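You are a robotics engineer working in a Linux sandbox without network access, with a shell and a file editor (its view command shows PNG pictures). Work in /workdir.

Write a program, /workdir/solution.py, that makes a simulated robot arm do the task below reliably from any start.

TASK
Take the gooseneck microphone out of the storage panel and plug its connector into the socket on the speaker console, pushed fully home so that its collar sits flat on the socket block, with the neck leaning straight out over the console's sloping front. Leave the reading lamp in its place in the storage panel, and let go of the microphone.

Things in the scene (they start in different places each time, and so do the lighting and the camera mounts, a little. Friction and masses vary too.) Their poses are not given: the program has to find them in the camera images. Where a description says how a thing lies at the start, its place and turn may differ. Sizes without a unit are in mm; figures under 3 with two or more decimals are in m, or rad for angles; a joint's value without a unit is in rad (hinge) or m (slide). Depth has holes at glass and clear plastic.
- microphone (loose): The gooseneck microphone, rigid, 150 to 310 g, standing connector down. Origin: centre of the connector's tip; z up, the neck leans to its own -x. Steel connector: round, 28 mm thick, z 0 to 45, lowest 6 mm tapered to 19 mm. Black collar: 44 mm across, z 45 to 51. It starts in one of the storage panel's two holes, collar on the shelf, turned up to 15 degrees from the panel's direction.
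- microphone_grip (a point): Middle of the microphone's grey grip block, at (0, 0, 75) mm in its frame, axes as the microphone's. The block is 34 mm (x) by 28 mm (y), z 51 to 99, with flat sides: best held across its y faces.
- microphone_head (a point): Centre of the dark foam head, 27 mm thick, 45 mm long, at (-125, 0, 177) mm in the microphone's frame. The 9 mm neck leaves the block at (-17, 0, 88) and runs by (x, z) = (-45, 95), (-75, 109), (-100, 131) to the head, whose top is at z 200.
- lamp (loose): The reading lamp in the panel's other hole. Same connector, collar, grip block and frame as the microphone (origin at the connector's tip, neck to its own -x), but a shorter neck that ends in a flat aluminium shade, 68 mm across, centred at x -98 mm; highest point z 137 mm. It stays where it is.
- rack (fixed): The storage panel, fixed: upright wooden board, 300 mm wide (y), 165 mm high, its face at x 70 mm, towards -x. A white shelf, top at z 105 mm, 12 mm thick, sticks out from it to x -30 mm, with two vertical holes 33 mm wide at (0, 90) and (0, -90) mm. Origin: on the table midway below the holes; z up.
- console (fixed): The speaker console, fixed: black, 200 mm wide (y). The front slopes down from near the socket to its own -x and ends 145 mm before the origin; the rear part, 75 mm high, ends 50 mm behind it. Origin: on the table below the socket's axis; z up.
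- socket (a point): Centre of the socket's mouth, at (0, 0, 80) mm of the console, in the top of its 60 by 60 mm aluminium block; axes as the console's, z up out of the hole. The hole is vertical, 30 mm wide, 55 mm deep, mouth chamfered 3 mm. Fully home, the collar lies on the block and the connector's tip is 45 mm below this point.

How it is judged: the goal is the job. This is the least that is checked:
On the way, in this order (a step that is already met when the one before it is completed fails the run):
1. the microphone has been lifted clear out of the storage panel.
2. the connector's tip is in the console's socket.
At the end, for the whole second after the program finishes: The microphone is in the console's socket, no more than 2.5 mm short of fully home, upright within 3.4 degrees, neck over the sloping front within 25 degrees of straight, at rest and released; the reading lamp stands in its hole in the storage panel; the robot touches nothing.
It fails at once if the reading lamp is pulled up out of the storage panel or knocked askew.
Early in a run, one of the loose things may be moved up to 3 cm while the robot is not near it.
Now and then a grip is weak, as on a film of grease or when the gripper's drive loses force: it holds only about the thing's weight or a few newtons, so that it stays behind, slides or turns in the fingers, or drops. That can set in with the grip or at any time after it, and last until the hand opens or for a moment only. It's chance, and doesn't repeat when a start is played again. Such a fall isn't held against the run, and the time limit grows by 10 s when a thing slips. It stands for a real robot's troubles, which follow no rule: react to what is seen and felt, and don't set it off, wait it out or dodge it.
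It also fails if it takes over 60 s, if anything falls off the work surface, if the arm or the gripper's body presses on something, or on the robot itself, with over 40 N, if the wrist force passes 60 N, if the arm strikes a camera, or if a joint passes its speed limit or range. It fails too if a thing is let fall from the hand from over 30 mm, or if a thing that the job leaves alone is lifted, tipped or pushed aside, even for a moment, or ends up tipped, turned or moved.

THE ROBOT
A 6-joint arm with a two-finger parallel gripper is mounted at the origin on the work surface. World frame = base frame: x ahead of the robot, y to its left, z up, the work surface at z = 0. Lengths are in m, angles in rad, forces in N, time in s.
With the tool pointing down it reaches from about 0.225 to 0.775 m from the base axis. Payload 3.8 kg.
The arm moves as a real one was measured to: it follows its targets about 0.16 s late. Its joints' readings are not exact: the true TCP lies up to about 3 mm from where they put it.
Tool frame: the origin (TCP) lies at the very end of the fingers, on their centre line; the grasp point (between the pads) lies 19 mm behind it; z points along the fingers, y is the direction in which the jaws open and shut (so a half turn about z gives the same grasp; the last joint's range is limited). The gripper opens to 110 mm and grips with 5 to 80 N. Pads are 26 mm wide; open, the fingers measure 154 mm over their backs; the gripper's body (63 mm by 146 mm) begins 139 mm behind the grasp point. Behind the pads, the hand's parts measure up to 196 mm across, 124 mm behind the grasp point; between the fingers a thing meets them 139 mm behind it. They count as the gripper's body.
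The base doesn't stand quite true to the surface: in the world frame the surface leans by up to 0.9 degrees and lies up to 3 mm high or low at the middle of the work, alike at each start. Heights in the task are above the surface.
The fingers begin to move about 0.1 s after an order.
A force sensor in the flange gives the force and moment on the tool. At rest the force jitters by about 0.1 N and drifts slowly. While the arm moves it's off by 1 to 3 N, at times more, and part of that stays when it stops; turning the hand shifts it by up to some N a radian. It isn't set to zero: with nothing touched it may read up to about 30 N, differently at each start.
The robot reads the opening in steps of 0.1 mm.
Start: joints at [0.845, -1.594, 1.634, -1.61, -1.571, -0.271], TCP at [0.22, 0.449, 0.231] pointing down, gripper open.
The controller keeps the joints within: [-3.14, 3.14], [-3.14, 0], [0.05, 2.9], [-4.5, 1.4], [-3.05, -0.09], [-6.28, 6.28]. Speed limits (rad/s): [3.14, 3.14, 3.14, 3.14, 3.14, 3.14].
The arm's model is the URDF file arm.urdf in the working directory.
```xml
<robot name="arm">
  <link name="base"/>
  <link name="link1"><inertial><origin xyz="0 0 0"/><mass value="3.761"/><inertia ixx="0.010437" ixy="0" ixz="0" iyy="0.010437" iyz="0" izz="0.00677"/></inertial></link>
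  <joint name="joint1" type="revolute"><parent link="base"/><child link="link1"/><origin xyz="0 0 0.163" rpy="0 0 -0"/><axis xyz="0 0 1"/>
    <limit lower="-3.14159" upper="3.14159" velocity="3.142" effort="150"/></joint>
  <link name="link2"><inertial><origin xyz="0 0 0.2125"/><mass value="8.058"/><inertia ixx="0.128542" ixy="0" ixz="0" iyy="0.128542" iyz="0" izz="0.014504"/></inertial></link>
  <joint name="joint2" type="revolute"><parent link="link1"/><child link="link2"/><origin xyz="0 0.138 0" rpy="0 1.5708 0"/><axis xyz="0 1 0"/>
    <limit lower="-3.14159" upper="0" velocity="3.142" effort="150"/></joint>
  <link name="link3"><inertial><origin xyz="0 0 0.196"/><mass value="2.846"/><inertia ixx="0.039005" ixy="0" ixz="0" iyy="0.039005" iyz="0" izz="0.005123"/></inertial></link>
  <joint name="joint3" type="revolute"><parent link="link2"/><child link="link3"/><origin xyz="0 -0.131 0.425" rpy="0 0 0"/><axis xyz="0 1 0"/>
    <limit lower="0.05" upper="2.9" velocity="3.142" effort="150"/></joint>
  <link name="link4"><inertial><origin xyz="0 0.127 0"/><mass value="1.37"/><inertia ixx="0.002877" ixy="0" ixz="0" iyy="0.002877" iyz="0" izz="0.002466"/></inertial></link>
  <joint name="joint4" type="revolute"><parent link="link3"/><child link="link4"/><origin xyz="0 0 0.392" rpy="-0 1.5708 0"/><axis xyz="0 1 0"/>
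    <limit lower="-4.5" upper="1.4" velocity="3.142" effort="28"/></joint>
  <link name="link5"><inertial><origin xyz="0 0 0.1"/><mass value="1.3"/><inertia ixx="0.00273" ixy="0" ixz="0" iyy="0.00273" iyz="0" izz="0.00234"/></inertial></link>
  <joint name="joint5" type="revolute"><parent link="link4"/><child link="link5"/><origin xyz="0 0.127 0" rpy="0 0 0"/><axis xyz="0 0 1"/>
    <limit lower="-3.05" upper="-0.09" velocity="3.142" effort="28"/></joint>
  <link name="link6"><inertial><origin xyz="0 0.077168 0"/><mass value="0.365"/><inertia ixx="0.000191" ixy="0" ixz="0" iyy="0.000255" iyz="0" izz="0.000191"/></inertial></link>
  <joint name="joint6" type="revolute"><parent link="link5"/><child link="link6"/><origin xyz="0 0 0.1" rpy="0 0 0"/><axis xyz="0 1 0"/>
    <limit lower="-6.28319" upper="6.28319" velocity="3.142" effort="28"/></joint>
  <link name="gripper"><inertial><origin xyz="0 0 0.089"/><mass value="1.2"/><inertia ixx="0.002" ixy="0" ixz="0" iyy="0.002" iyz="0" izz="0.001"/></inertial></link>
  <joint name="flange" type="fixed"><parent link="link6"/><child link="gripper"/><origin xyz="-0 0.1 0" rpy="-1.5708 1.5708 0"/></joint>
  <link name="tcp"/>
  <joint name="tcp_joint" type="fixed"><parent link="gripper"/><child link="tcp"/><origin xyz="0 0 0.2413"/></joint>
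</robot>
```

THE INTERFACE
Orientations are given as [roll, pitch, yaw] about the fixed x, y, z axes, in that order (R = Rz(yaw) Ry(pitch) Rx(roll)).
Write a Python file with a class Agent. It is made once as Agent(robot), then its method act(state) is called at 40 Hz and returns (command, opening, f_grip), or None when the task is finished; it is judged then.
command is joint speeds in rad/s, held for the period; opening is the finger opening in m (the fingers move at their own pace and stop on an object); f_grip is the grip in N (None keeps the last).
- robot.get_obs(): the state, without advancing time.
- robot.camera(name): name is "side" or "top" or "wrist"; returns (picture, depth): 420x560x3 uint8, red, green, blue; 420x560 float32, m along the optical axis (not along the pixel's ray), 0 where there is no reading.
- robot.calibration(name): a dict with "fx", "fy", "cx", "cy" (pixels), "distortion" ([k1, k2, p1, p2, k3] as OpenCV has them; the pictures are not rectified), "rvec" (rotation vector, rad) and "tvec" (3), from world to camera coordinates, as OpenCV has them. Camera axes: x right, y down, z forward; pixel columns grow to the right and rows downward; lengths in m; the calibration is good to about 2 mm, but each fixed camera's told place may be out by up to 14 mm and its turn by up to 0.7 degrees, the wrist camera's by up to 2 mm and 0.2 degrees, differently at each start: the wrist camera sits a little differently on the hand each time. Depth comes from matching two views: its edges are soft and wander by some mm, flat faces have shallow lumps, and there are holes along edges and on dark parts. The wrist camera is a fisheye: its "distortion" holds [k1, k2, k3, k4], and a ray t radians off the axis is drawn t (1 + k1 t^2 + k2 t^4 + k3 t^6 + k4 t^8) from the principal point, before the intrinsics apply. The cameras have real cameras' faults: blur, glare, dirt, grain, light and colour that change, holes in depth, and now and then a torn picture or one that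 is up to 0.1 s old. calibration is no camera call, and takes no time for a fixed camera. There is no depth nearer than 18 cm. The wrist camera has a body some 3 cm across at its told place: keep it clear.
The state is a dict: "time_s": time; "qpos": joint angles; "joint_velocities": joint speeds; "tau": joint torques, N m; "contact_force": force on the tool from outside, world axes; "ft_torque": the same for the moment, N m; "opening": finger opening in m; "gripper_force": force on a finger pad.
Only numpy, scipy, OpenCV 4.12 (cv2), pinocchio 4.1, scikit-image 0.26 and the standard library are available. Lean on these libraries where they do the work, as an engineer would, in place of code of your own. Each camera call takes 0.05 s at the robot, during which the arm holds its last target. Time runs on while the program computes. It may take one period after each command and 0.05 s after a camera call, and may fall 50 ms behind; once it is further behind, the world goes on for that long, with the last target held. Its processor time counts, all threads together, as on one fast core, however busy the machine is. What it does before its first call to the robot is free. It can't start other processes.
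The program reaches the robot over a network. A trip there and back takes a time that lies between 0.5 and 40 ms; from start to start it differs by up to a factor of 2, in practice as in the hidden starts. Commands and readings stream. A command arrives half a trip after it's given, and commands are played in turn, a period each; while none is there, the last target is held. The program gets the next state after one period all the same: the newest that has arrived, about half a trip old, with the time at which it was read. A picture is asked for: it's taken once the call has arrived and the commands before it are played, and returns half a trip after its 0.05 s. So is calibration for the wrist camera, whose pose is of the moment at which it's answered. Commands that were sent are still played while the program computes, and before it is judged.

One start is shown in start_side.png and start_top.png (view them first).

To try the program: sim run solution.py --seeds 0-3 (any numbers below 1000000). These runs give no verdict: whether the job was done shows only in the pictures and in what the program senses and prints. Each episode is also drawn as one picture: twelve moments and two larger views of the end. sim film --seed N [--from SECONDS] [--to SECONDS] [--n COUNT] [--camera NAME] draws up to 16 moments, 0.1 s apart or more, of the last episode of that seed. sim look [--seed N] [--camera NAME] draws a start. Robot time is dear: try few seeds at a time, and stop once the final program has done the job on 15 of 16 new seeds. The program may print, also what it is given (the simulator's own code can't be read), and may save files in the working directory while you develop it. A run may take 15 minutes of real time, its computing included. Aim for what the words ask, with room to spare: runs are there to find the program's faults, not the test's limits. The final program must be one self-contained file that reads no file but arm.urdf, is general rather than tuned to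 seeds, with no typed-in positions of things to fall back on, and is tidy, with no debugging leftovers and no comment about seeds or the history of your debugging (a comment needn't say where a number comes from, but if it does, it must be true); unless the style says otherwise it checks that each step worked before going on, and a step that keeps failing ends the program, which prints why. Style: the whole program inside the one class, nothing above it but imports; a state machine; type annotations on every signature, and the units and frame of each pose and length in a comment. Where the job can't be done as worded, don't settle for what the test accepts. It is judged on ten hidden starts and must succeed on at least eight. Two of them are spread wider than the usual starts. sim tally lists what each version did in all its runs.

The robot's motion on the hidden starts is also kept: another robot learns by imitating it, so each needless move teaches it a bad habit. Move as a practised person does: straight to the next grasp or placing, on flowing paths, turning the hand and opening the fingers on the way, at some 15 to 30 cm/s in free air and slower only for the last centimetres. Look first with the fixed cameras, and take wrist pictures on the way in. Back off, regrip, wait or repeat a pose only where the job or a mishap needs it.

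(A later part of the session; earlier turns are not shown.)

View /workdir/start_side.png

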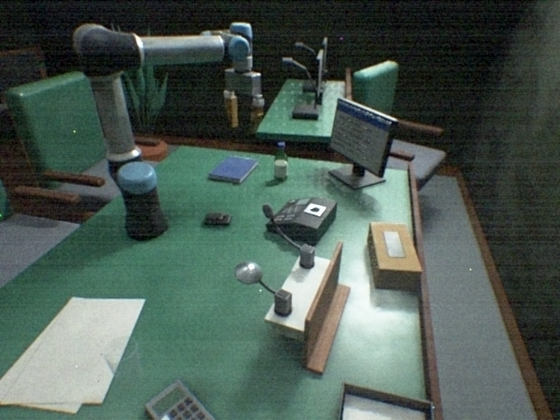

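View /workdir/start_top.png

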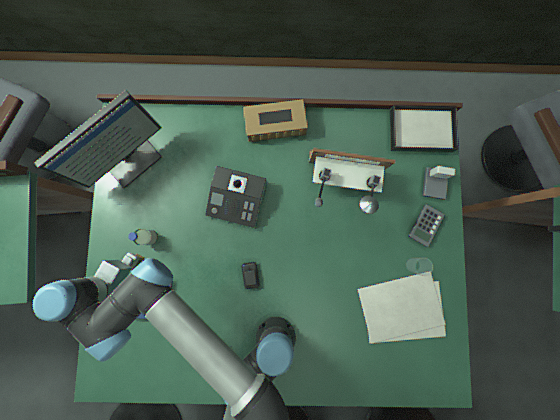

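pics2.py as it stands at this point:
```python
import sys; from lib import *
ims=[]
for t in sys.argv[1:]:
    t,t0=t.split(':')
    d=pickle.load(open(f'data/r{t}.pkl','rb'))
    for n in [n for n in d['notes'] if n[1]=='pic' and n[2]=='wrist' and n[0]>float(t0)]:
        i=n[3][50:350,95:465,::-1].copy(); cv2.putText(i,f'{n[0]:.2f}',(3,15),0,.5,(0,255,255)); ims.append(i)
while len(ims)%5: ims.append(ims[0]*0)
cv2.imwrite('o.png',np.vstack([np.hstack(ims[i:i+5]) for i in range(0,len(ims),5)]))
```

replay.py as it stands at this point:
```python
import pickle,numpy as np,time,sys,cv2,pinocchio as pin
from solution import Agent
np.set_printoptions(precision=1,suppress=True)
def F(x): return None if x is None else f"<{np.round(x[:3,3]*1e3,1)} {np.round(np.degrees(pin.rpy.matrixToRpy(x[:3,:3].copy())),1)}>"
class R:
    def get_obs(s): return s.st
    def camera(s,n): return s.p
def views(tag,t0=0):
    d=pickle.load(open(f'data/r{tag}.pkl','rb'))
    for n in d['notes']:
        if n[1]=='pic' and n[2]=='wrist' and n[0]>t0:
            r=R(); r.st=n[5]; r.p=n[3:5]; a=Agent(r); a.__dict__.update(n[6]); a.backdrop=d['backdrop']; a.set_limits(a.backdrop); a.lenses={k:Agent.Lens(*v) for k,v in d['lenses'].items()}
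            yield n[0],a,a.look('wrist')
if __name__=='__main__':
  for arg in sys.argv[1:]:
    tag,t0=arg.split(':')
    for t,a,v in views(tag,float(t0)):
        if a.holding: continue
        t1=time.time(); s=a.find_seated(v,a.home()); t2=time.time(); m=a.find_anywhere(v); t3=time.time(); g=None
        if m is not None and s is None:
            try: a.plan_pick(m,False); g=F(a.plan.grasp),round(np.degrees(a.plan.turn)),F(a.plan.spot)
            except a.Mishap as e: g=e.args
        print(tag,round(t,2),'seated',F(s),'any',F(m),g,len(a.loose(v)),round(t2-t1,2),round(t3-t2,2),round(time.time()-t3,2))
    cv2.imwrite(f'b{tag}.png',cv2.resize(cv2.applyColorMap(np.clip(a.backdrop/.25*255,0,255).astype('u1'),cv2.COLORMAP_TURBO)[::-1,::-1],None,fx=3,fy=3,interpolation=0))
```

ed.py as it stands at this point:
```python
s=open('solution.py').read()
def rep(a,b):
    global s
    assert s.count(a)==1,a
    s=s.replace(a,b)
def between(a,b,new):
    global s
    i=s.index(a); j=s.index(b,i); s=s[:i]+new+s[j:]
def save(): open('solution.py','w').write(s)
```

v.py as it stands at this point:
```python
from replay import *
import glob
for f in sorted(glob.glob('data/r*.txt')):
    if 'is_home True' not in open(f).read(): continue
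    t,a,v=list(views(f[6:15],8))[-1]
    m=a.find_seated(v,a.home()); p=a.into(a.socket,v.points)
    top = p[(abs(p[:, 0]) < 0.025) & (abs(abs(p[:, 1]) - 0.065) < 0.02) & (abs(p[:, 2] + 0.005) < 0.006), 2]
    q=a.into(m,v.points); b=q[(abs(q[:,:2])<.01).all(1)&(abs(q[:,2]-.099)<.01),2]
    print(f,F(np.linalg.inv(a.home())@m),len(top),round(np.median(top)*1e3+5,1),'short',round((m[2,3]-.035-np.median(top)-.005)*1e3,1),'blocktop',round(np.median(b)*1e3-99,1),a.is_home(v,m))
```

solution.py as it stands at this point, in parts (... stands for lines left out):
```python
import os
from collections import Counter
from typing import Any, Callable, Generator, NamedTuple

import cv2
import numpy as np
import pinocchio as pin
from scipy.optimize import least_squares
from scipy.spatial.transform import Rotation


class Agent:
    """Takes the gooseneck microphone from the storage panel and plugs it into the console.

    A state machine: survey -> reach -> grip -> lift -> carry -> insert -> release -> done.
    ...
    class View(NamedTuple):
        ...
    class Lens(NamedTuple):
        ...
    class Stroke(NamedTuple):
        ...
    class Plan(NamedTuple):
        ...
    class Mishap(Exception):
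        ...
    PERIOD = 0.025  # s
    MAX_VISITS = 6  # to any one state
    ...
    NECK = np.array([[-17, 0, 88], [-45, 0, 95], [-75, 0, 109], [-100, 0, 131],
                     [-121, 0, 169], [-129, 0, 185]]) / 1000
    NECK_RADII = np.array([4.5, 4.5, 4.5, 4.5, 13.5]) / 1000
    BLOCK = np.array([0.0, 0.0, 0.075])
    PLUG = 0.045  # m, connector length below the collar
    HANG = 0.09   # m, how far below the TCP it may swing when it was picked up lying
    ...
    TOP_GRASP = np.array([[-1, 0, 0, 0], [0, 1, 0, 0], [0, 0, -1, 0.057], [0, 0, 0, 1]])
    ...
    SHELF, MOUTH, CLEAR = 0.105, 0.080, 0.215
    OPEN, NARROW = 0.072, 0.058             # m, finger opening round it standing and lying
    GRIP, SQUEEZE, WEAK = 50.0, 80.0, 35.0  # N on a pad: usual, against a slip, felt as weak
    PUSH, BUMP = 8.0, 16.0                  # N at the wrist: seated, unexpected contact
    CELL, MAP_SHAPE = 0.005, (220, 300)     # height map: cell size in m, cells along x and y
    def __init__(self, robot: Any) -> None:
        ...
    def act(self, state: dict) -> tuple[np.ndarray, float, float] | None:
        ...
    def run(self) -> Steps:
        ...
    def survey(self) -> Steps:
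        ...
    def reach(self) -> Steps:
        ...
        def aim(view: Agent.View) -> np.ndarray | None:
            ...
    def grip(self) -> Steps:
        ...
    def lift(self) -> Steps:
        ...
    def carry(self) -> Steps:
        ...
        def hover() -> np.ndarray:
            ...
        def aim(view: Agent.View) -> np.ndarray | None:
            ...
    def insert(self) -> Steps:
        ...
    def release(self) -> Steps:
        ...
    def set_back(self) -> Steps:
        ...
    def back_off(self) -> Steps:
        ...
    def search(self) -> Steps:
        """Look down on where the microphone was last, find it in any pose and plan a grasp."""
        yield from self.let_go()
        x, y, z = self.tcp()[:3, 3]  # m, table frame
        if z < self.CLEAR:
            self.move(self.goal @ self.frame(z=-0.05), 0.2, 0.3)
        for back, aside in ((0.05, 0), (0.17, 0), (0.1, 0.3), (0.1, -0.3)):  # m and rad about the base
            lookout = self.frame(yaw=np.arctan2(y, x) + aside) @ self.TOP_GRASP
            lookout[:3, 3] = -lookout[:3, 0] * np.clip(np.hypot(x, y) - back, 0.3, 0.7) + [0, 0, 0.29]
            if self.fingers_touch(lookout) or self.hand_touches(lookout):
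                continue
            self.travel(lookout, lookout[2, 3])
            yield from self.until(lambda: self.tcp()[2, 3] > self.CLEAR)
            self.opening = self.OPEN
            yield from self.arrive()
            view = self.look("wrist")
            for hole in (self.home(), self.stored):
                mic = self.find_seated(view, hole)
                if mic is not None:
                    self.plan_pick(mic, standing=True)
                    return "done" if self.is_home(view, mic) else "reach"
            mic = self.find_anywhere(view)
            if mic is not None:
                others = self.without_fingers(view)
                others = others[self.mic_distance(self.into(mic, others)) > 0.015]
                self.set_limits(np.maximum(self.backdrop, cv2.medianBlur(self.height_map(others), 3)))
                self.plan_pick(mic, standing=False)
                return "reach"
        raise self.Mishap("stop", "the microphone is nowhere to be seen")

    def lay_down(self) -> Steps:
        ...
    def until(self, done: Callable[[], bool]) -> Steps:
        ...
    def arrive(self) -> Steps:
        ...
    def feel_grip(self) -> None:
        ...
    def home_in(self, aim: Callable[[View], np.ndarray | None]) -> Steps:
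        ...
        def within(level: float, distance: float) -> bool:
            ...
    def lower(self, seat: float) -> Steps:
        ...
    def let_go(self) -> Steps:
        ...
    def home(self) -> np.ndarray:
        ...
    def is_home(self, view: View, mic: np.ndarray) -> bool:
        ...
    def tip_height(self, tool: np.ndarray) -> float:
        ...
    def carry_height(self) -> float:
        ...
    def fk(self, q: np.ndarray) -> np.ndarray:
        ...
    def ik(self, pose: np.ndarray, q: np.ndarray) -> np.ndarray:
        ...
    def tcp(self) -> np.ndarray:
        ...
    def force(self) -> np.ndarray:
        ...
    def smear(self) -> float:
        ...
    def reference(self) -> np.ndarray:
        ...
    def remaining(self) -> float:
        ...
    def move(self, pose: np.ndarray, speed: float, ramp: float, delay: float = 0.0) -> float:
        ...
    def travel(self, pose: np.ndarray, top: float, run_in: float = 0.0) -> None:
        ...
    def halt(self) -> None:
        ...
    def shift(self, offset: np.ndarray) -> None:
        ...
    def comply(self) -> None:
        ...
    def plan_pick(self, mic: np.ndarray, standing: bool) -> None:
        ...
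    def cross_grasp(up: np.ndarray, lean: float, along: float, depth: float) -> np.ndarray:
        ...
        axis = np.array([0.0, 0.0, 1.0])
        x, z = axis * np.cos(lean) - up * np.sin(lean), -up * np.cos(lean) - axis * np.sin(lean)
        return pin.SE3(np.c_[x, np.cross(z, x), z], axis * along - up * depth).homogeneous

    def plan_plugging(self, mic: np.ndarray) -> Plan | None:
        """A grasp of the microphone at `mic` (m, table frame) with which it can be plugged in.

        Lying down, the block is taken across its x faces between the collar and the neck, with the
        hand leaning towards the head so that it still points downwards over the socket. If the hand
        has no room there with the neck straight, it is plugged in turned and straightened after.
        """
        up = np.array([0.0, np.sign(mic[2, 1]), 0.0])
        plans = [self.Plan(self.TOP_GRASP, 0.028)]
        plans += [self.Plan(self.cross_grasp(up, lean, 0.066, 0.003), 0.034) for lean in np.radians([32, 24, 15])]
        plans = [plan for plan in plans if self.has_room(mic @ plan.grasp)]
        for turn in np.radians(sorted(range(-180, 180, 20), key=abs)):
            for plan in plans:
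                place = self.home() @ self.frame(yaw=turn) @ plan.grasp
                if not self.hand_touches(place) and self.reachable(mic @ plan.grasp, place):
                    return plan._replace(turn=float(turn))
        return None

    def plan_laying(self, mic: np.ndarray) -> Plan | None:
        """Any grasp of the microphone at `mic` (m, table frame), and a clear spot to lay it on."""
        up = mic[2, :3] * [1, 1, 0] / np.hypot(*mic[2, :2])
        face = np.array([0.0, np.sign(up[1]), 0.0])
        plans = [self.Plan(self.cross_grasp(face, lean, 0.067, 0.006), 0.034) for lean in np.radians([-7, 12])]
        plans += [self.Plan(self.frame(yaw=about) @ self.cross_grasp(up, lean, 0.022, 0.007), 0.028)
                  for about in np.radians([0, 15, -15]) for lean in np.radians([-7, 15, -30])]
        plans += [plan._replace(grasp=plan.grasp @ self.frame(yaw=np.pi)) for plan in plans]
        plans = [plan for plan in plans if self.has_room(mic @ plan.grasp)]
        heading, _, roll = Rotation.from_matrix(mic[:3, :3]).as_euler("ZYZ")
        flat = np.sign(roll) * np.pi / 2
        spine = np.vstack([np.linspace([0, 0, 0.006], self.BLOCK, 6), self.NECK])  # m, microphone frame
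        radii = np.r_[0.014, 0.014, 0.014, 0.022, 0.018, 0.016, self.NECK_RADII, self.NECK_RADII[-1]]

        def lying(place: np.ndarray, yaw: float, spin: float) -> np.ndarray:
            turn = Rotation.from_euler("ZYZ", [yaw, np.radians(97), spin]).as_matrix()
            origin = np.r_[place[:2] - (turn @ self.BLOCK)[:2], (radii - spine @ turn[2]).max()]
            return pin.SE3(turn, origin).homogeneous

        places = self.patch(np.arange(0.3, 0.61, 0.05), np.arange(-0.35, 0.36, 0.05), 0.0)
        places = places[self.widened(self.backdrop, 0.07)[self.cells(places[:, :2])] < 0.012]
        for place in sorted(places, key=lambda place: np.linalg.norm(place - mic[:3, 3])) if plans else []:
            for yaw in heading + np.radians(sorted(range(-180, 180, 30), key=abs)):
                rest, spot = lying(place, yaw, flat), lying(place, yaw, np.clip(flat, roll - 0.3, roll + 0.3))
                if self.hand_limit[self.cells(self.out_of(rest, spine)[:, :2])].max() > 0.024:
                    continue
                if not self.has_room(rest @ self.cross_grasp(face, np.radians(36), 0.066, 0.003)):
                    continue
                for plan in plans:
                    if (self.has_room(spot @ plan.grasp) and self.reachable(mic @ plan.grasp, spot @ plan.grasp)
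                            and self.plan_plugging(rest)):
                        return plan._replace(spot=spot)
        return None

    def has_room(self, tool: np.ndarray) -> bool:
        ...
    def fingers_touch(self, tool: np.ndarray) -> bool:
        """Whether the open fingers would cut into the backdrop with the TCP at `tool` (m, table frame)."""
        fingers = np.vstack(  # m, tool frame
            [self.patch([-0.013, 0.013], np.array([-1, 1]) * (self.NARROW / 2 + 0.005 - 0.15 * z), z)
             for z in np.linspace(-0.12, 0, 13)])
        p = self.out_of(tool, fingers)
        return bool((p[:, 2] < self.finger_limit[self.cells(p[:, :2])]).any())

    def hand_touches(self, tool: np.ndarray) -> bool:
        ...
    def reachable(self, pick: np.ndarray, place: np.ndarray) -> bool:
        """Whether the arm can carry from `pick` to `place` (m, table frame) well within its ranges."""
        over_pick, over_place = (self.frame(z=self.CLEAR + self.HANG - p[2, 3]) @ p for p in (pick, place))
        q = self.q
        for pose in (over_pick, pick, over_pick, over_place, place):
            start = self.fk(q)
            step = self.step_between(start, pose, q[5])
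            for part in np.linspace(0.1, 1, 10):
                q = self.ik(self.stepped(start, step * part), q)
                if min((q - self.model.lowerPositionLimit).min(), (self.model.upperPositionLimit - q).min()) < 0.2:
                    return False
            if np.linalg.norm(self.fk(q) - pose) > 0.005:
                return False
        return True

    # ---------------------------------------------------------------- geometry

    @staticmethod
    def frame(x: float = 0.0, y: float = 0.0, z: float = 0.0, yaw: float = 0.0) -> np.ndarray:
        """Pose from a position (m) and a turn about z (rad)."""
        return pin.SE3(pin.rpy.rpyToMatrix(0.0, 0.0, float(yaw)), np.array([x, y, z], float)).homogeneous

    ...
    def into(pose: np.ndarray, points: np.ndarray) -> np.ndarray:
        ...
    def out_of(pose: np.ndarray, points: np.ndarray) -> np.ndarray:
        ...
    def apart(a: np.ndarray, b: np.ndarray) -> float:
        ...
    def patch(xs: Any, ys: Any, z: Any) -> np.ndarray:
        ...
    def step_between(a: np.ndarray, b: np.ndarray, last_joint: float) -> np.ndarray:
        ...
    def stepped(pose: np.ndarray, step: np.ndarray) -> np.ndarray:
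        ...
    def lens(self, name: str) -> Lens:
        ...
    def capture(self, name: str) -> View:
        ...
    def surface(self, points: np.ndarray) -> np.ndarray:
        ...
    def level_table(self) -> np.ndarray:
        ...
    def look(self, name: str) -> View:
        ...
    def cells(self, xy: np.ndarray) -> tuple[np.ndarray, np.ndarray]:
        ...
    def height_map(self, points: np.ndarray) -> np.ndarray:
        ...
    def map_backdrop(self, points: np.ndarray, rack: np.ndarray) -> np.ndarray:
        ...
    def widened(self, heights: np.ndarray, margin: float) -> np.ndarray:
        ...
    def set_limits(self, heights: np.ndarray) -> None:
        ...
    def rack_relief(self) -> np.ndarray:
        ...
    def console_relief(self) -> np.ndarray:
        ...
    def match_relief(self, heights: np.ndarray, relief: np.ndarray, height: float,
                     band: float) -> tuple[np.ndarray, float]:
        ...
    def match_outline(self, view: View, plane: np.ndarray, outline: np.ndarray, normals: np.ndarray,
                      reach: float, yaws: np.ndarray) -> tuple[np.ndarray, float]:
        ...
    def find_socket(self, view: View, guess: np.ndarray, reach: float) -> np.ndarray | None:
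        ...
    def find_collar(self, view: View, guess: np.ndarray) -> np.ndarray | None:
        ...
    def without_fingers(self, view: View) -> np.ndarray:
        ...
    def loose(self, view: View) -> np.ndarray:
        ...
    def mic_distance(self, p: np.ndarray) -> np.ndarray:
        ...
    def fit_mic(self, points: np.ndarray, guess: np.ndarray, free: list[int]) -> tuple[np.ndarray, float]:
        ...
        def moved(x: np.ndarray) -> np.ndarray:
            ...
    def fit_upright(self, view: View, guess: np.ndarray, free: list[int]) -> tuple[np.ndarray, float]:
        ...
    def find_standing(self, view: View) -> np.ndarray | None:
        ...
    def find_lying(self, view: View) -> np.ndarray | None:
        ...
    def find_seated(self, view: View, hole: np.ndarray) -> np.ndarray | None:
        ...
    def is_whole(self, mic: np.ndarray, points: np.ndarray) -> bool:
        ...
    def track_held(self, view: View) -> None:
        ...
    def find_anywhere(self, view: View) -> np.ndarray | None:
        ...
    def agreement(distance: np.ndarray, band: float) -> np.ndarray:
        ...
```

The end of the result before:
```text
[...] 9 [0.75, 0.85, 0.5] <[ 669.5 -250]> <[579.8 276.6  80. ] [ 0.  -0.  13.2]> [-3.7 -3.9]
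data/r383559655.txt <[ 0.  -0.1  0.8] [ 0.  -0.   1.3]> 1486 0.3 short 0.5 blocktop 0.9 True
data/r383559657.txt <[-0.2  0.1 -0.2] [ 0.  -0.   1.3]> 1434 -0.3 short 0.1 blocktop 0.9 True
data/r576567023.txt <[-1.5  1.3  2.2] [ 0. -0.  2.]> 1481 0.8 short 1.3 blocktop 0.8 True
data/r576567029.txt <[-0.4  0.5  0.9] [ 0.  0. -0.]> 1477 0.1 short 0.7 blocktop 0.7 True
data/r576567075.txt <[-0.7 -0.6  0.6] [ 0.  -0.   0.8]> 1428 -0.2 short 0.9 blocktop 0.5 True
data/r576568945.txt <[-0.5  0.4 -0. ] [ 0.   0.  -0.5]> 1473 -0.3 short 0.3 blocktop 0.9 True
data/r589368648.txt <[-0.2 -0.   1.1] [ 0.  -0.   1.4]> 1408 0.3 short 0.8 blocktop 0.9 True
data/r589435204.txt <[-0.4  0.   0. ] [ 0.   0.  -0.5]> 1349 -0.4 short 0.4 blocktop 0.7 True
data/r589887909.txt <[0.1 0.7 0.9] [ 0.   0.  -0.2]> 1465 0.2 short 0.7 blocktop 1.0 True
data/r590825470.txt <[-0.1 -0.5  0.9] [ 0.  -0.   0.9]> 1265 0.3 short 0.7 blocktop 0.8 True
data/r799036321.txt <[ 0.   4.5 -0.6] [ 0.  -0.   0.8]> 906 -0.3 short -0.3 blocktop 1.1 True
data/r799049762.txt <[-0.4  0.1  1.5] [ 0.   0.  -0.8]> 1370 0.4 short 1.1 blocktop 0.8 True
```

```bash
cd /workdir; cat solution.py devtail.py drop.py > devdrop.py; sim run devdrop.py --seeds 25-27
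```

```text
seed 25: ran (9.19 s, 0.66 s of it while the program computed)
  peaks (forces smoothed over 0.04 s; joint_speed as a share of its limit): {'wrist_N': 3.58, 'joint_speed': 0.25}
  printed:
    5.7 s: the microphone slipped out of the fingers
    7.4 s: the fallen microphone lies where the hand cannot take it
    Giving up: the fallen microphone lies where the hand cannot take it
    tag 985729172
    survey@0.0 reach@0.1 grip@2.9 lift@3.3 carry@4.0 WEAK1@5.4 search@5.7 WEAK0@5.7
seed 26: ran (39.88 s, 1.14 s of it while the program computed)
  peaks (forces smoothed over 0.04 s; joint_speed as a share of its limit): {'wrist_N': 10.34, 'joint_speed': 0.46}
  printed:
    6.3 s: the microphone slipped out of the fingers
    23.3 s: the microphone is not seen seated in the socket
    The microphone is plugged in.
    tag 985643684
    survey@0.0 reach@0.1 grip@4.0 lift@4.4 carry@5.1 WEAK1@6.0 search@6.3 WEAK0@6.3 reach@9.8 grip@14.5 lift@14.8 carry@16.1 insert@20.3 release@22.2 search@23.3 reach@26.8 grip@31.0 lift@31.4 carry@32.2 insert@35.6 release@37.4
seed 27: ran (32.76 s, 0.85 s of it while the program computed)
  peaks (forces smoothed over 0.04 s; joint_speed as a share of its limit): {'wrist_N': 13.1, 'joint_speed': 0.51}
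  printed:
    6.6 s: the microphone slipped out of the fingers
    20.0 s: the microphone is not seen seated in the socket
    The microphone is plugged in.
    tag 985631540
    survey@0.0 reach@0.1 grip@4.5 lift@4.8 carry@5.5 WEAK1@6.4 search@6.6 WEAK0@6.6 reach@8.3 grip@12.6 lift@12.9 carry@14.2 insert@16.8 release@18.9 search@20.0 reach@23.3 grip@25.5 lift@25.9 carry@26.6 insert@28.3 release@30.3
seed 25 drawn, picture: /workdir/pics/film_49_25.png
seed 26 drawn, picture: /workdir/pics/film_49_26.png
seed 27 drawn, picture: /workdir/pics/film_49_27.png
3 run
```

```bash
cd /workdir; python3 pics2.py 985729172:6; cat > v.py <<'E'
from replay import *
t,a,v=list(views('985729172',6))[-1]
mic=a.find_anywhere(v); print(F(mic))
others = a.without_fingers(v); others = others[a.mic_distance(a.into(mic, others)) > 0.015]
H=np.maximum(a.backdrop, cv2.medianBlur(a.height_map(others), 3)); a.set_limits(H)
up = mic[2, :3] * [1, 1, 0] / np.hypot(*mic[2, :2])
for ab in np.radians([0,15,-15]):
  for lean in np.radians([-7,15,-30]):
    g=mic@a.frame(yaw=ab)@a.cross_grasp(up,lean,.022,.007); print(F(g),a.fingers_touch(g),a.hand_touches(g))
cv2.imwrite('o2.png',cv2.resize(cv2.applyColorMap(np.clip(H/.12*255,0,255).astype('u1'),cv2.COLORMAP_TURBO)[::-1,::-1],None,fx=4,fy=4,interpolation=0))
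E
python3 v.py; grep plan_pick data/r985643684.txt data/r985631540.txt
```

View /workdir/o.png

View /workdir/o2.png

```text
<[431.7  -2.9  27.7] [ 98.    1.5 -19.2]>
<[424.8 -22.6  17.7] [ 180.     1.  -109.4]> False True
<[424.8 -22.6  17.7] [ 180.    23.  -109.4]> False True
<[424.8 -22.6  17.7] [-180.   -22.  -109.4]> True True
<[426.5 -23.2  18. ] [-165.1    1.2 -111.2]> True True
<[426.5 -23.2  18. ] [-163.9   22.5 -105.2]> False True
<[426.5 -23.2  18. ] [-164.1  -21.  -117.4]> True True
<[423.1 -22.   18. ] [ 165.1    1.2 -107.6]> False True
<[423.1 -22.   18. ] [ 163.9   22.5 -113.6]> False True
<[423.1 -22.   18. ] [ 164.1  -21.  -101.4]> False True
data/r985643684.txt:9.81 plan_pick <[ 0. -3. 66.] [-180.  -58.  -90.]> 0.034 2.79 None
data/r985643684.txt:26.77 plan_pick <[ 0.  0. 57.] [180.  -0. 180.]> 0.028 0 None
data/r985631540.txt:8.33 plan_pick <[ 0.  3. 66.] [-180.  -58.   90.]> 0.034 0.698 None
data/r985631540.txt:23.33 plan_pick <[ 0.  0. 57.] [180.  -0. 180.]> 0.028 0 None
```

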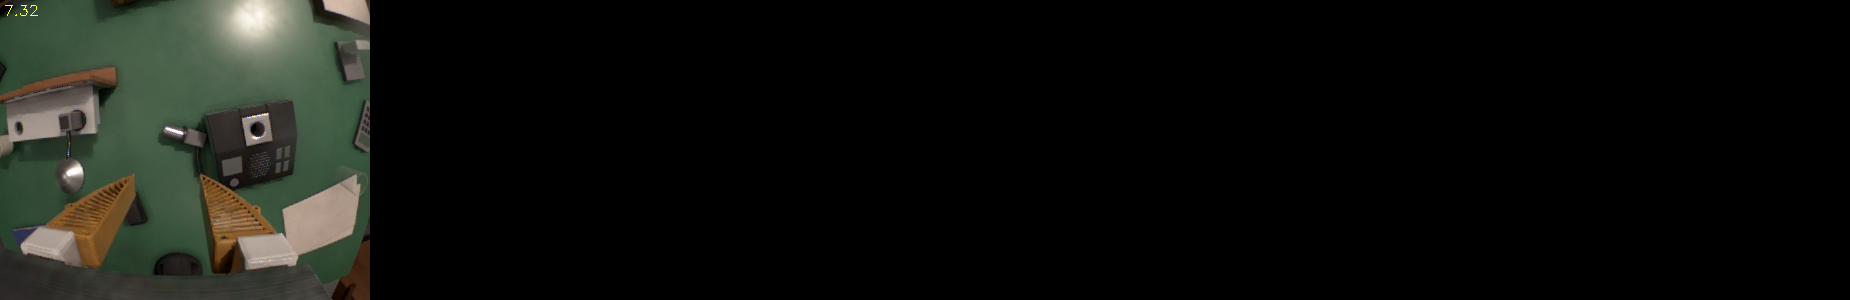

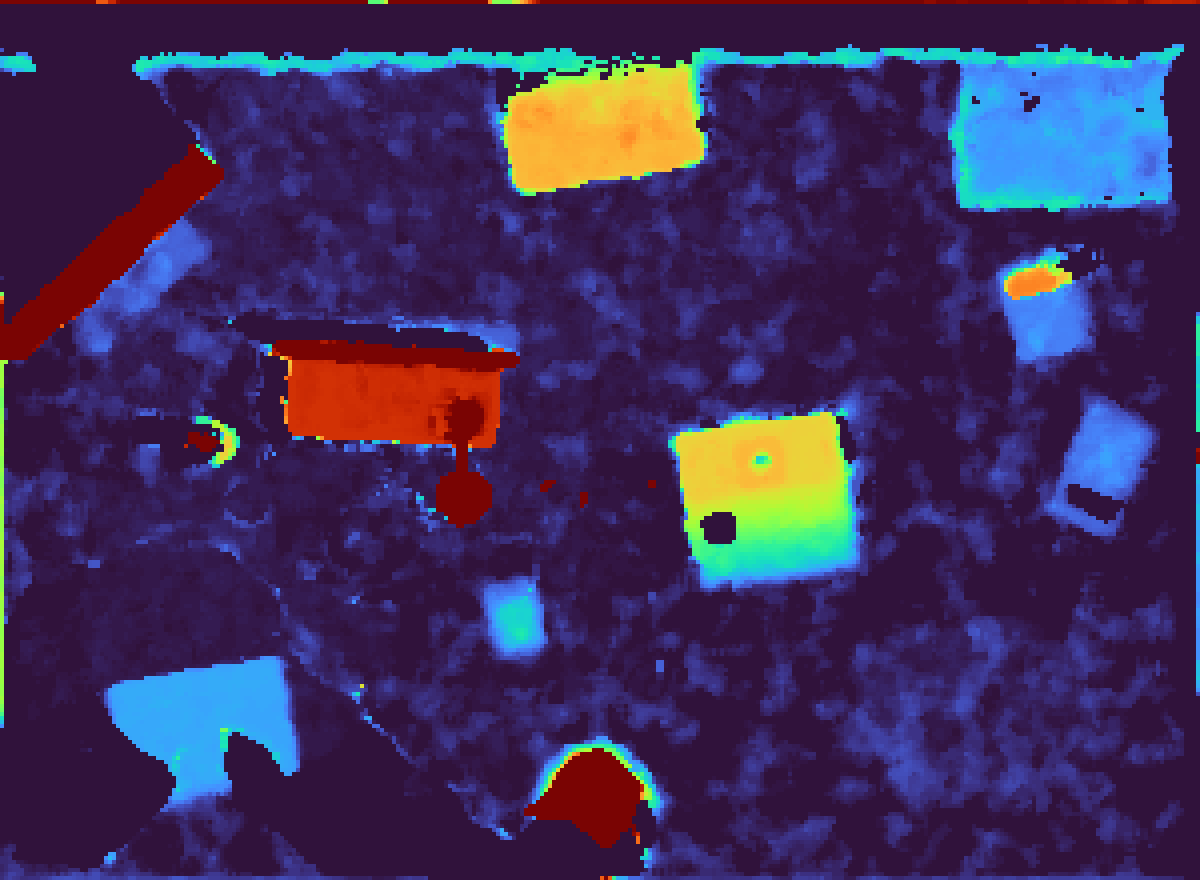

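```bash
cd /workdir; python3 - <<'E'
from ed import *
rep("others = self.without_fingers(view)\n","others = view.points[view.points[:, 2] < self.SHELF + 0.01]  # what the fingers could meet\n")
save()
E
sed -i 's/others = a.without_fingers(v);/others = v.points[v.points[:,2]<.115];/' v.py; echo "a.plan_pick(mic,False); print(F(a.plan.grasp),F(a.plan.spot))" >> v.py; python3 v.py | tail -4;  cat solution.py devtail.py drop.py > devdrop.py; sim run devdrop.py --seeds 25; sim run devdrop.py --seeds 22
```

```text
<[423.1 -22.   18. ] [ 165.1    1.2 -107.6]> False False
<[423.1 -22.   18. ] [ 163.9   22.5 -113.6]> False False
<[423.1 -22.   18. ] [ 164.1  -21.  -101.4]> False True
<[ 0.2 -7.  22. ] [-180.   -75.   -88.5]> <[474.7  70.2  36. ] [ 97.    0.  -19.4]>
seed 25: ran (44.35 s, 2.11 s of it while the program computed)
  peaks (forces smoothed over 0.04 s; joint_speed as a share of its limit): {'wrist_N': 10.03, 'joint_speed': 0.42}
  printed:
    5.3 s: the microphone slipped out of the fingers
    42.2 s: the fallen microphone lies where the hand cannot take it
    Giving up: the fallen microphone lies where the hand cannot take it
    tag 054329609
    survey@0.0 reach@0.1 grip@2.9 lift@3.3 carry@3.9 WEAK1@5.0 search@5.3 WEAK0@5.3 reach@7.0 grip@10.5 lift@10.8 lay_down@12.1 search@15.9 reach@18.9 grip@22.2 lift@22.6 lay_down@23.8 search@27.6 reach@30.7 grip@33.9 lift@34.2 lay_down@35.5 search@39.1
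seed 25 drawn, picture: /workdir/pics/film_50_25.png
1 run
seed 22: ran (33.72 s, 0.61 s of it while the program computed)
  peaks (forces smoothed over 0.04 s; joint_speed as a share of its limit): {'wrist_N': 13.0, 'joint_speed': 0.5}
  printed:
    7.7 s: the microphone slipped out of the fingers
    20.7 s: the microphone is not seen seated in the socket
    The microphone is plugged in.
    tag 101514673
    survey@0.0 reach@0.1 grip@5.1 lift@5.4 carry@6.1 WEAK1@7.4 search@7.7 WEAK0@7.7 reach@9.4 grip@13.5 lift@13.8 carry@15.1 insert@17.8 release@19.7 search@20.7 reach@24.6 grip@26.7 lift@27.1 carry@27.9 insert@29.4 release@31.2
seed 22 drawn, picture: /workdir/pics/film_51_22.png
1 run
```

```bash
cd /workdir; grep -E 'plan_pick|find_anywhere|state lay' data/r054329609.txt; python3 pics2.py 054329609:6; cat > v.py <<'E'
from replay import *
for t,a,v in views('054329609',17):
    if a.holding or v.tool[2,3]<.28: continue
    mic=a.find_anywhere(v)
    if mic is None: continue
    print(t,F(mic))
    others = v.points[v.points[:,2]<.115]; others = others[a.mic_distance(a.into(mic, others)) > 0.015]
    H=np.maximum(a.backdrop, cv2.medianBlur(a.height_map(others), 3)); a.set_limits(H)
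    up=np.array([0,np.sign(mic[2,1]),0])
    for lean in np.radians([32,24,15]):
        g=a.cross_grasp(up,lean,.066,.003); pick=mic@g; o=''
        for turn in np.radians(np.arange(-180,180,20)):
            pl=a.home()@a.frame(yaw=turn)@g
            o+='x' if a.hand_touches(pl) else 'o' if a.reachable(pick,pl) else 'r'
        print(F(pick),a.fingers_touch(pick),a.hand_touches(pick),o)
cv2.imwrite('o2.png',cv2.resize(cv2.applyColorMap(np.clip(H/.06*255,0,255).astype('u1'),cv2.COLORMAP_TURBO)[::-1,::-1],None,fx=4,fy=4,interpolation=0))
E
python3 v.py
```

View /workdir/o.png

View /workdir/o2.png

```text
6.99 find_anywhere <[430.8 -11.4  25.2] [152.8  83.7 -54.2]>
6.99 plan_pick <[ 6.7 -2.2 22. ] [-180.   -75.   -17.9]> 0.028 0 <[524.3   4.1  27.8] [109.7  68.8 -68.5]>
12.08 state lay_down
18.93 find_anywhere <[524.   -4.6  25.9] [173.   84.1  -5.1]>
18.93 plan_pick <[ 6.7 -1.9 22. ] [-180.   -75.   -15.7]> 0.028 0 <[563.2  39.3  27.8] [111.8  70.8 -37.4]>
23.82 state lay_down
30.68 find_anywhere <[567.1  33.2  26. ] [-165.2   83.7   44. ]>
30.68 plan_pick <[ 7.   0.2 22. ] [180.  -75.    1.6]> 0.028 0 <[615.   36.3  27.8] [-110.9   70.    99.5]>
35.52 state lay_down
42.23 find_anywhere <[609.6  43.7  25.8] [-151.8   83.6   58.9]>
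18.8833 <[524.   -4.6  25.9] [173.   84.1  -5.1]>
<[458.3  -3.8  19.1] [ 87.5   5.4 149.7]> True True oooooooooxorrroooo
<[458.3  -3.8  19.1] [ 88.3   5.7 157.8]> True True oorroooxxxoxxroooo
<[458.3  -3.8  19.1] [ 89.2   5.9 166.8]> True True oorrrroxxxxxxroooo
30.625 <[567.1  33.2  26. ] [-165.2   83.7   44. ]>
<[511.2  -1.4  19. ] [ -88.1    6.  -118.7]> True True xrrrrrrrrrrrrrrrrr
<[511.2  -1.4  19. ] [ -89.     6.2 -126.7]> True True xrxxrrrrrrrrrrrrxx
<[511.2  -1.4  19. ] [ -90.     6.3 -135.8]> True True xxxxrrrrrrrrrrrrxx
42.175 <[609.6  43.7  25.8] [-151.8   83.6   58.9]>
<[554.6   7.7  19.2] [ -89.6    6.4 -117.3]> True True xrrrrrrrrrrrrrrrrr
<[554.6   7.7  19.2] [ -90.5    6.4 -125.3]> True True xrxxrrrrrrrrrrrrxx
<[554.6   7.7  19.2] [ -91.5    6.2 -134.4]> True True xxxxrrrrrrrrrrrrxx
```

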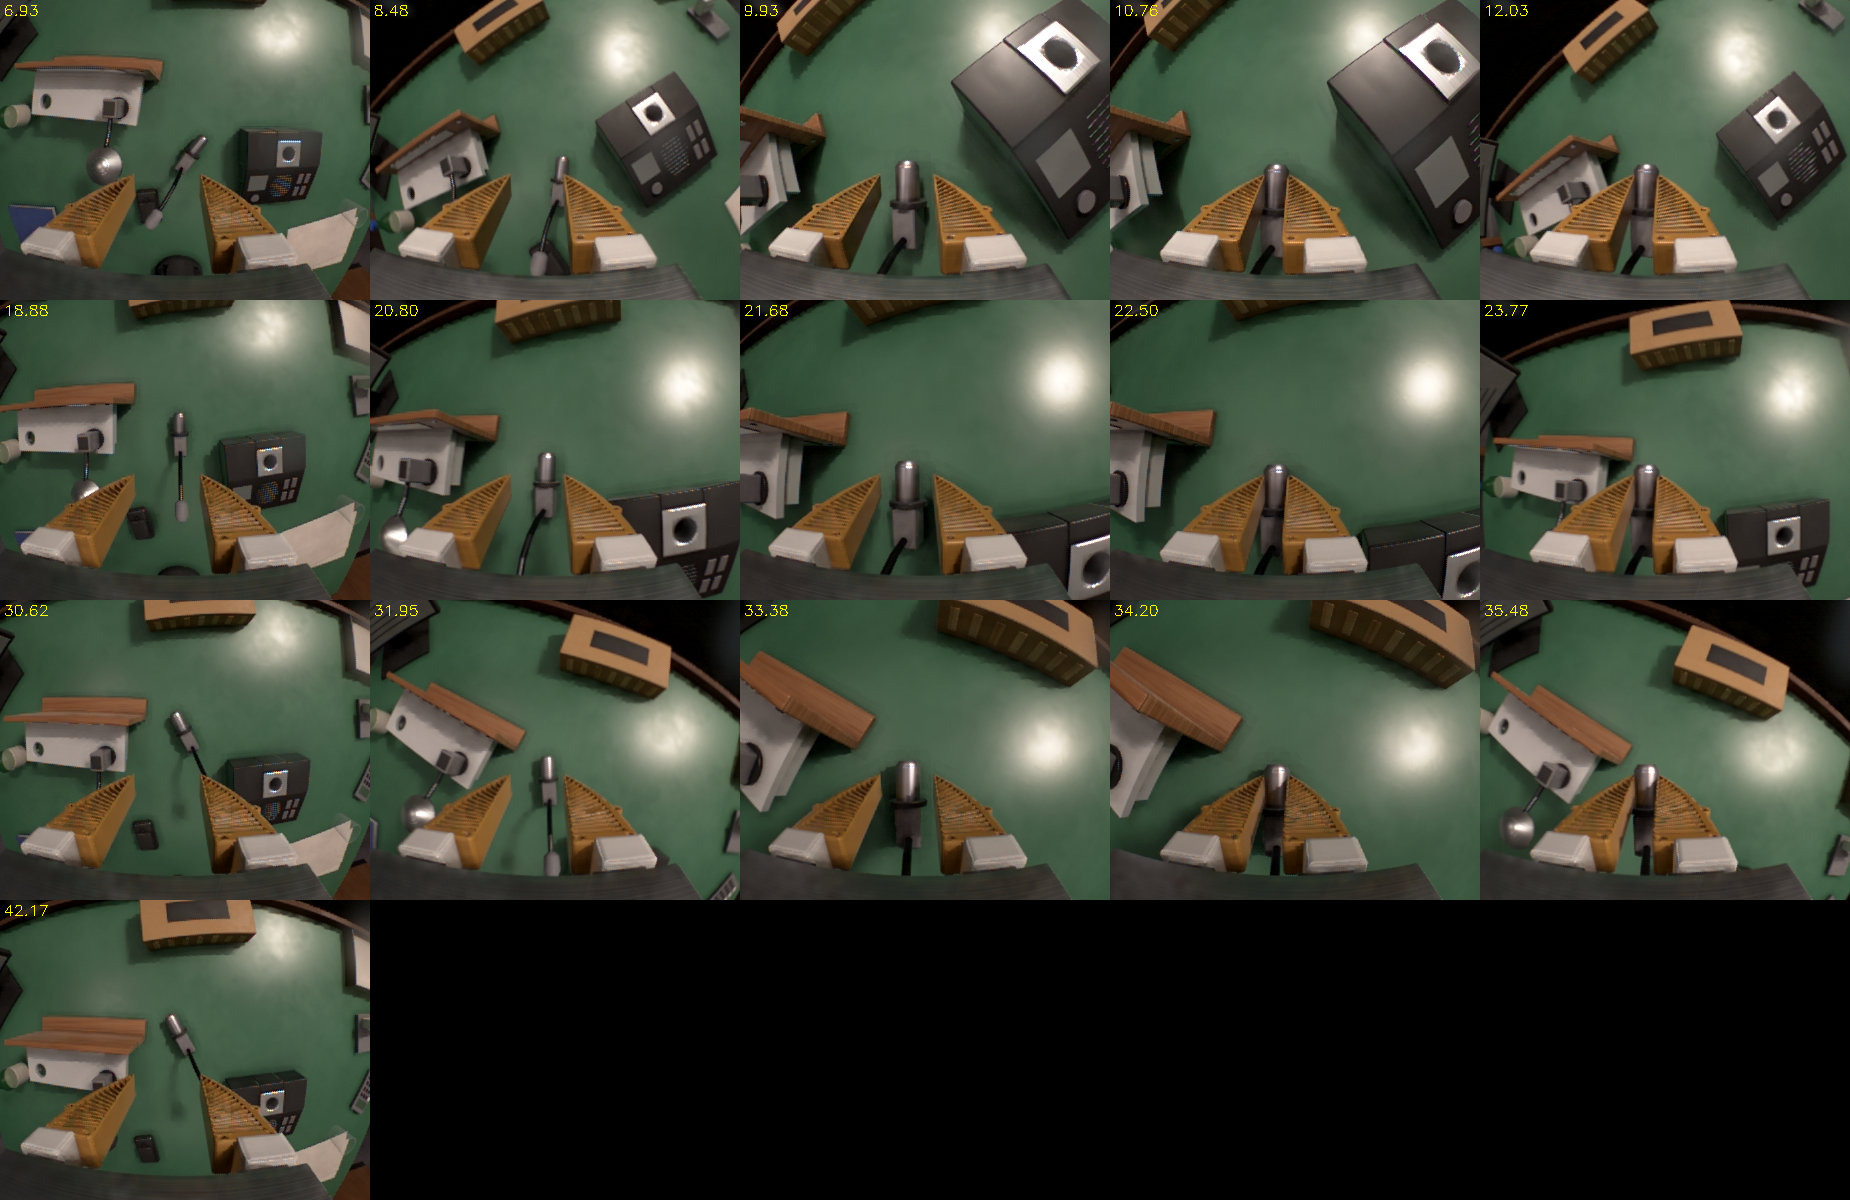

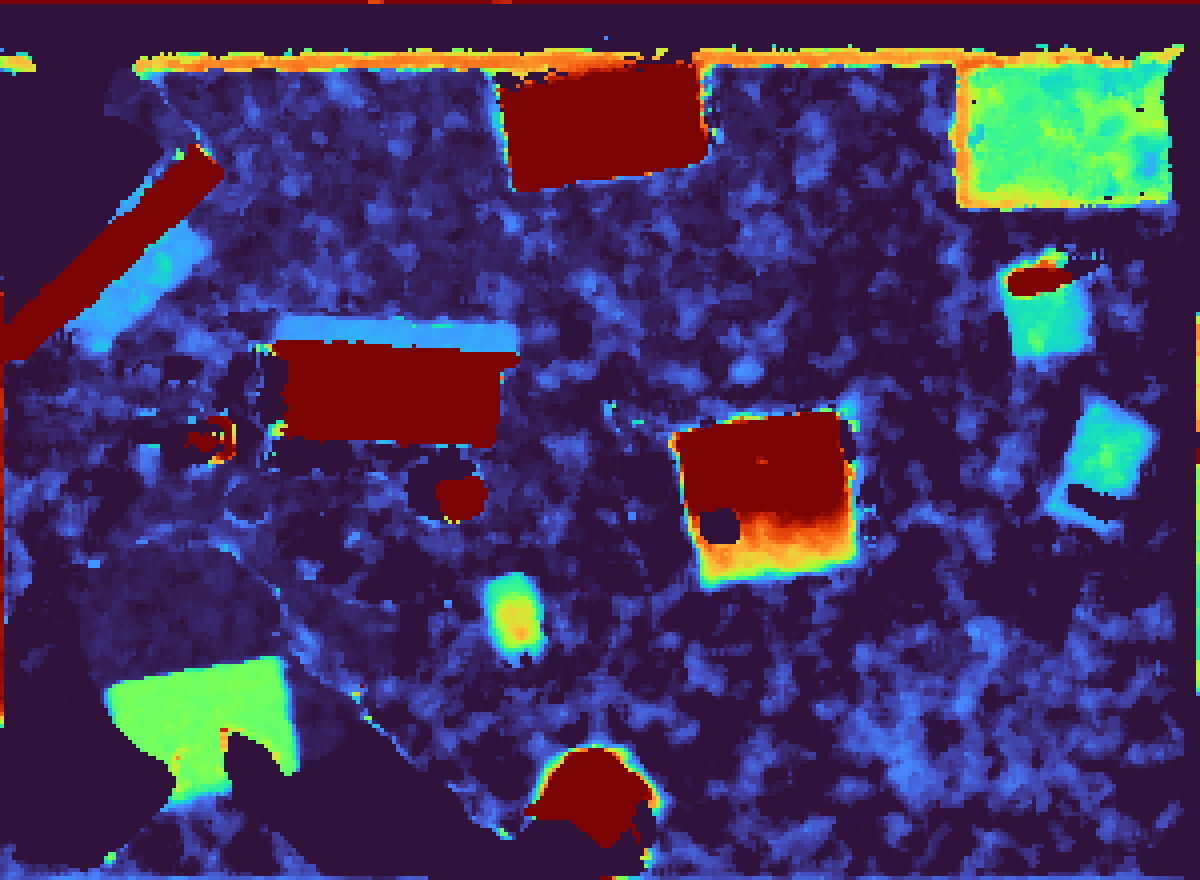

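```bash
cd /workdir; python3 - <<'E'
from ed import *
rep("from scipy.spatial.transform","from scipy.spatial.distance import cdist\nfrom scipy.spatial.transform")
rep("""        Lying down, the block is taken across its x faces between the collar and the neck, with the
        hand leaning towards the head so that it still points downwards over the socket. If the hand
        has no room there with the neck straight, it is plugged in turned and straightened after.
""","""        On its side, the block is taken across its x faces between the collar and the neck; on its
        back, across its y faces astride the neck. The hand leans towards the head so that it still
        points downwards over the socket. If it has no room there with the neck straight, the
        microphone is plugged in turned and straightened afterwards.
""")
rep("""        plans = [plan for plan in plans if self.has_room(mic @ plan.grasp)]
        for turn""","""        plans += [self.Plan(self.cross_grasp(np.array([-1.0, 0, 0]), np.radians(18), 0.069, 0.007), 0.028)]
        plans = [plan for plan in plans if self.has_room(mic @ plan.grasp)]
        for turn""")
rep("""        flat = np.sign(roll) * np.pi / 2
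""","""        flat = np.clip(np.round(roll / (np.pi / 2)), -1, 1) * np.pi / 2  # on a side or on its back
""")
between("        places = self.patch(np.arange(0.3","            for yaw in heading","""        free = (self.hand_limit < 0.024).astype(np.uint8)
        places = self.patch(np.arange(0.3, 0.61, 0.05), np.arange(-0.35, 0.36, 0.05), 0.0)
        room = cv2.distanceTransform(free, cv2.DIST_L2, 3)[self.cells(places[:, :2])] * self.CELL  # m
        merit = np.minimum(room, 0.12) - 0.15 * np.linalg.norm(places - mic[:3, 3], axis=1)
        for place in places[np.argsort(-merit)[:40]] if plans else []:
""")
rep("""                if self.hand_limit[self.cells(self.out_of(rest, spine)[:, :2])].max() > 0.024:
                    continue
                if not self.has_room(rest @ self.cross_grasp(face, np.radians(36), 0.066, 0.003)):
                    continue
                for plan in plans:
                    if (self.has_room(spot @ plan.grasp) and self.reachable(mic @ plan.grasp, spot @ plan.grasp)
                            and self.plan_plugging(rest)):
                        return plan._replace(spot=spot)
""","""                if not (free[self.cells(self.out_of(rest, spine)[:, :2])].all() and self.plan_plugging(rest)):
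                    continue
                for plan in plans:
                    if self.has_room(spot @ plan.grasp) and self.reachable(mic @ plan.grasp, spot @ plan.grasp):
                        return plan._replace(spot=spot)
""")
rep("""                if min((q - self.model.lowerPositionLimit).min(), (self.model.upperPositionLimit - q).min()) < 0.2:
                    return False
""","""                if not self.is_roomy(q):
                    return False
""")
rep("""    # ---------------------------------------------------------------- geometry""",'''    def is_roomy(self, q: np.ndarray) -> bool:
        """Whether the posture `q` keeps clear of the joint limits, the backdrop and the arm itself."""
        tool = self.fk(q)
        links = [np.linalg.inv(self.table) @ self.data.oMi[i].homogeneous for i in range(2, 7)]  # m, table frame
        upper_arm = self.out_of(links[0], self.patch(0, 0, 0) + np.linspace([0, 0, 0], [0, 0, 0.425], 12))
        forearm = self.out_of(links[1], np.linspace([0, 0, 0], [0, 0, 0.392], 12))
        wrist = np.array([link[:3, 3] for link in links[2:]])
        hand = self.out_of(tool, np.array([self.lens("wrist").mount[:3, 3], [0, 0.08, -0.16], [0, -0.08, -0.16]]))
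        return bool(np.minimum(q - self.model.lowerPositionLimit, self.model.upperPositionLimit - q).min() > 0.2
                    and (wrist[:, 2] > self.hand_limit[self.cells(wrist[:, :2])] + 0.06).all()
                    and cdist(np.vstack([wrist, hand]), upper_arm).min() > 0.15 and cdist(hand, forearm).min() > 0.1)

    # ---------------------------------------------------------------- geometry''')
rep("self.patch(0, 0, 0) + np.linspace","np.linspace")
save()
E
cat > v.py <<'E'
from replay import *
import glob
for f in sorted(glob.glob('data/r*.txt')):
    T=[float(l.split()[0]) for l in open(f) if 'find_anywhere <' in l]
    if not T: continue
    for t,a,v in views(f[6:15],T[0]-.2):
        if min(abs(t+.05-x) for x in T)>.04: continue
        mic=a.find_anywhere(v)
        if mic is None: continue
        o=v.points[v.points[:,2]<.115]; o=o[a.mic_distance(a.into(mic,o))>.015]
        a.set_limits(np.maximum(a.backdrop, cv2.medianBlur(a.height_map(o), 3))); t0=time.time()
        try: a.plan_pick(mic,False); g=F(a.plan.grasp),round(np.degrees(a.plan.turn)),F(a.plan.spot)
        except a.Mishap: g='NONE'
        print(f[6:15],round(t,1),F(mic),g,round(time.time()-t0,2))
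d=pickle.load(open('data/r054329609.pkl','rb')); print([n[0] for n in d['notes'] if n[1]=='DROP'])
E
python3 v.py; grep -E 'DROP|carry' data/r054329609.txt | head -2
```

```text
054329609 6.9 <[430.8 -11.4  25.2] [152.8  83.7 -54.2]> ('<[ 7.  -0.4 22. ] [  0.  -83.  177.1]>', 0, '<[ 640.7 -112.3   27.8] [-180.    83.   -56.9]>') 0.05
054329609 18.9 <[524.   -4.6  25.9] [173.   84.1  -5.1]> ('<[ 7.  0. 69.] [180. -72.   0.]>', 0, None) 0.01
054329609 30.6 <[567.1  33.2  26. ] [-165.2   83.7   44. ]> ('<[ 7.  0. 69.] [180. -72.   0.]>', 0, None) 0.01
054329609 42.2 <[609.6  43.7  25.8] [-151.8   83.6   58.9]> ('<[ 7.  0. 69.] [180. -72.   0.]>', 0, None) 0.01
101514673 9.3 <[532.1   3.   27.2] [-97.6   3.6  21.7]> ('<[ 0.  3. 66.] [-180.  -66.   90.]>', 20, None) 0.03
412138972 15.6 <[397.4 409.2  20.2] [  88.7   56.8 -149. ]> ('<[ 5.9 -3.8 22. ] [ -0.  -60.  146.8]>', 0, '<[236.9 310.5  27.8] [114.   72.6 145.1]>') 0.09
412220319 8.2 <[596.9 305.  102.5] [  97.8  -12.6 -153.4]> ('<[ 0. -3. 66.] [-180.  -75.  -90.]>', 160, None) 0.13
608499735 9.0 <[620.7  81.2  26.5] [-96.6   1.6 109.3]> ('<[-1.6  6.8 22. ] [  0.  -83.  -76.6]>', 0, '<[623.2  86.4  36. ] [-97.    0.   79.4]>') 0.09
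608585647 8.5 <[358.  370.4  26.6] [ 96.5   0.9 -15.8]> ('<[ 0. -6. 67.] [  0. -83.  90.]>', 0, '<[281.8 372.2  36. ] [97.   0.  14.1]>') 0.08
608585688 8.7 <[615.1  80.   27.1] [ 97.7   1.3 -25.3]> ('<[ 0.2 -7.  22. ] [  0.  -83.   91.3]>', 0, '<[432.   67.2  36. ] [ 97.    0.  -25.5]>') 0.06
608585693 9.6 <[535.3  56.1  27.6] [-97.7   4.2  36.3]> ('<[ 0.5  7.  22. ] [-180.   -75.    85.8]>', 0, '<[668.4  20.7  36. ] [-97.    0.   66.8]>') 0.06
768380385 9.0 <[506.5  97.6  26.6] [96.9  2.7 13.1]> ('<[ 0. -6. 67.] [  0. -83.  90.]>', 0, '<[533.6 172.6  36. ] [97.   0.  12.8]>') 0.07
768476559 8.3 <[595.8 113.6  27.3] [-97.3   2.6  47.3]> ('<[ 0.3  7.  22. ] [  0.  -83.  -92.6]>', 0, '<[555.   -0.1  36. ] [-97.    0.   47.7]>') 0.05
768498460 7.3 <[458.7 -39.7  27.6] [ 97.9   3.5 -62.7]> ('<[ 2.2 -6.6 22. ] [ -0.  -83.  108.5]>', 0, '<[674.3 -54.1  36. ] [ 97.    0.  -93.1]>') 0.19
768538114 12.0 <[ 503.9 -185.5   27.7] [ 98.1   3.9 -39.8]> ('<[ 0. -3. 66.] [-180.  -58.  -90.]>', 0, None) 0.02
798930379 8.7 <[457.7 -12.1  26.8] [ 97.2   3.2 -55. ]> ('<[ 0. -6. 67.] [  0. -83.  90.]>', 0, '<[661.3  -7.7  36. ] [ 97.    0.  -55.4]>') 0.07
798930379 14.7 <[458.7 -11.   27. ] [ 97.4   3.5 -54.6]> ('<[ 0. -6. 67.] [  0. -83.  90.]>', 0, '<[661.   -7.4  36. ] [ 97.    0.  -55.1]>') 0.06
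798930379 20.6 <[458.  -11.4  26.4] [ 96.7   2.9 -54.7]> ('<[ 0. -6. 67.] [  0. -83.  90.]>', 0, '<[661.   -7.3  36. ] [ 97.   0. -55.]>') 0.06
798930379 26.4 <[457.1 -12.7  27. ] [ 97.5   3.6 -55. ]> ('<[ 0. -6. 67.] [  0. -83.  90.]>', 0, '<[661.3  -7.8  36. ] [ 97.    0.  -55.5]>') 0.07
798930379 32.3 <[457.7 -11.6  26.7] [ 97.    3.4 -55. ]> ('<[ 0. -6. 67.] [  0. -83.  90.]>', 0, '<[661.3  -7.8  36. ] [ 97.    0.  -55.4]>') 0.06
799036321 9.3 <[524.5  87.1  27.3] [-97.4   3.7  31.7]> ('<[ 0.  3. 66.] [-180.  -58.   90.]>', 0, None) 0.03
799049762 10.3 <[535.7 -74.7  27.4] [ 97.9   3.4 -96.3]> ('<[ 0. -3. 66.] [-180.  -66.  -90.]>', 40, None) 0.03
985631540 8.3 <[549.6  48.4  27.2] [-97.6   3.1  26.9]> ('<[ 0.  3. 66.] [-180.  -58.   90.]>', 0, None) 0.02
985643684 9.8 <[ 408.5 -164.5   26.4] [97.   2.3  8.1]> ('<[ 0. -3. 66.] [-180.  -58.  -90.]>', 60, None) 0.05
985729172 7.3 <[431.7  -2.9  27.7] [ 98.    1.5 -19.2]> ('<[ 0.2 -7.  22. ] [  0.  -83.   91.5]>', 0, '<[656.5  -1.6  36. ] [ 97.    0.  -49.4]>') 0.05
[4.8833]
3.93 state carry
4.88 DROP
```

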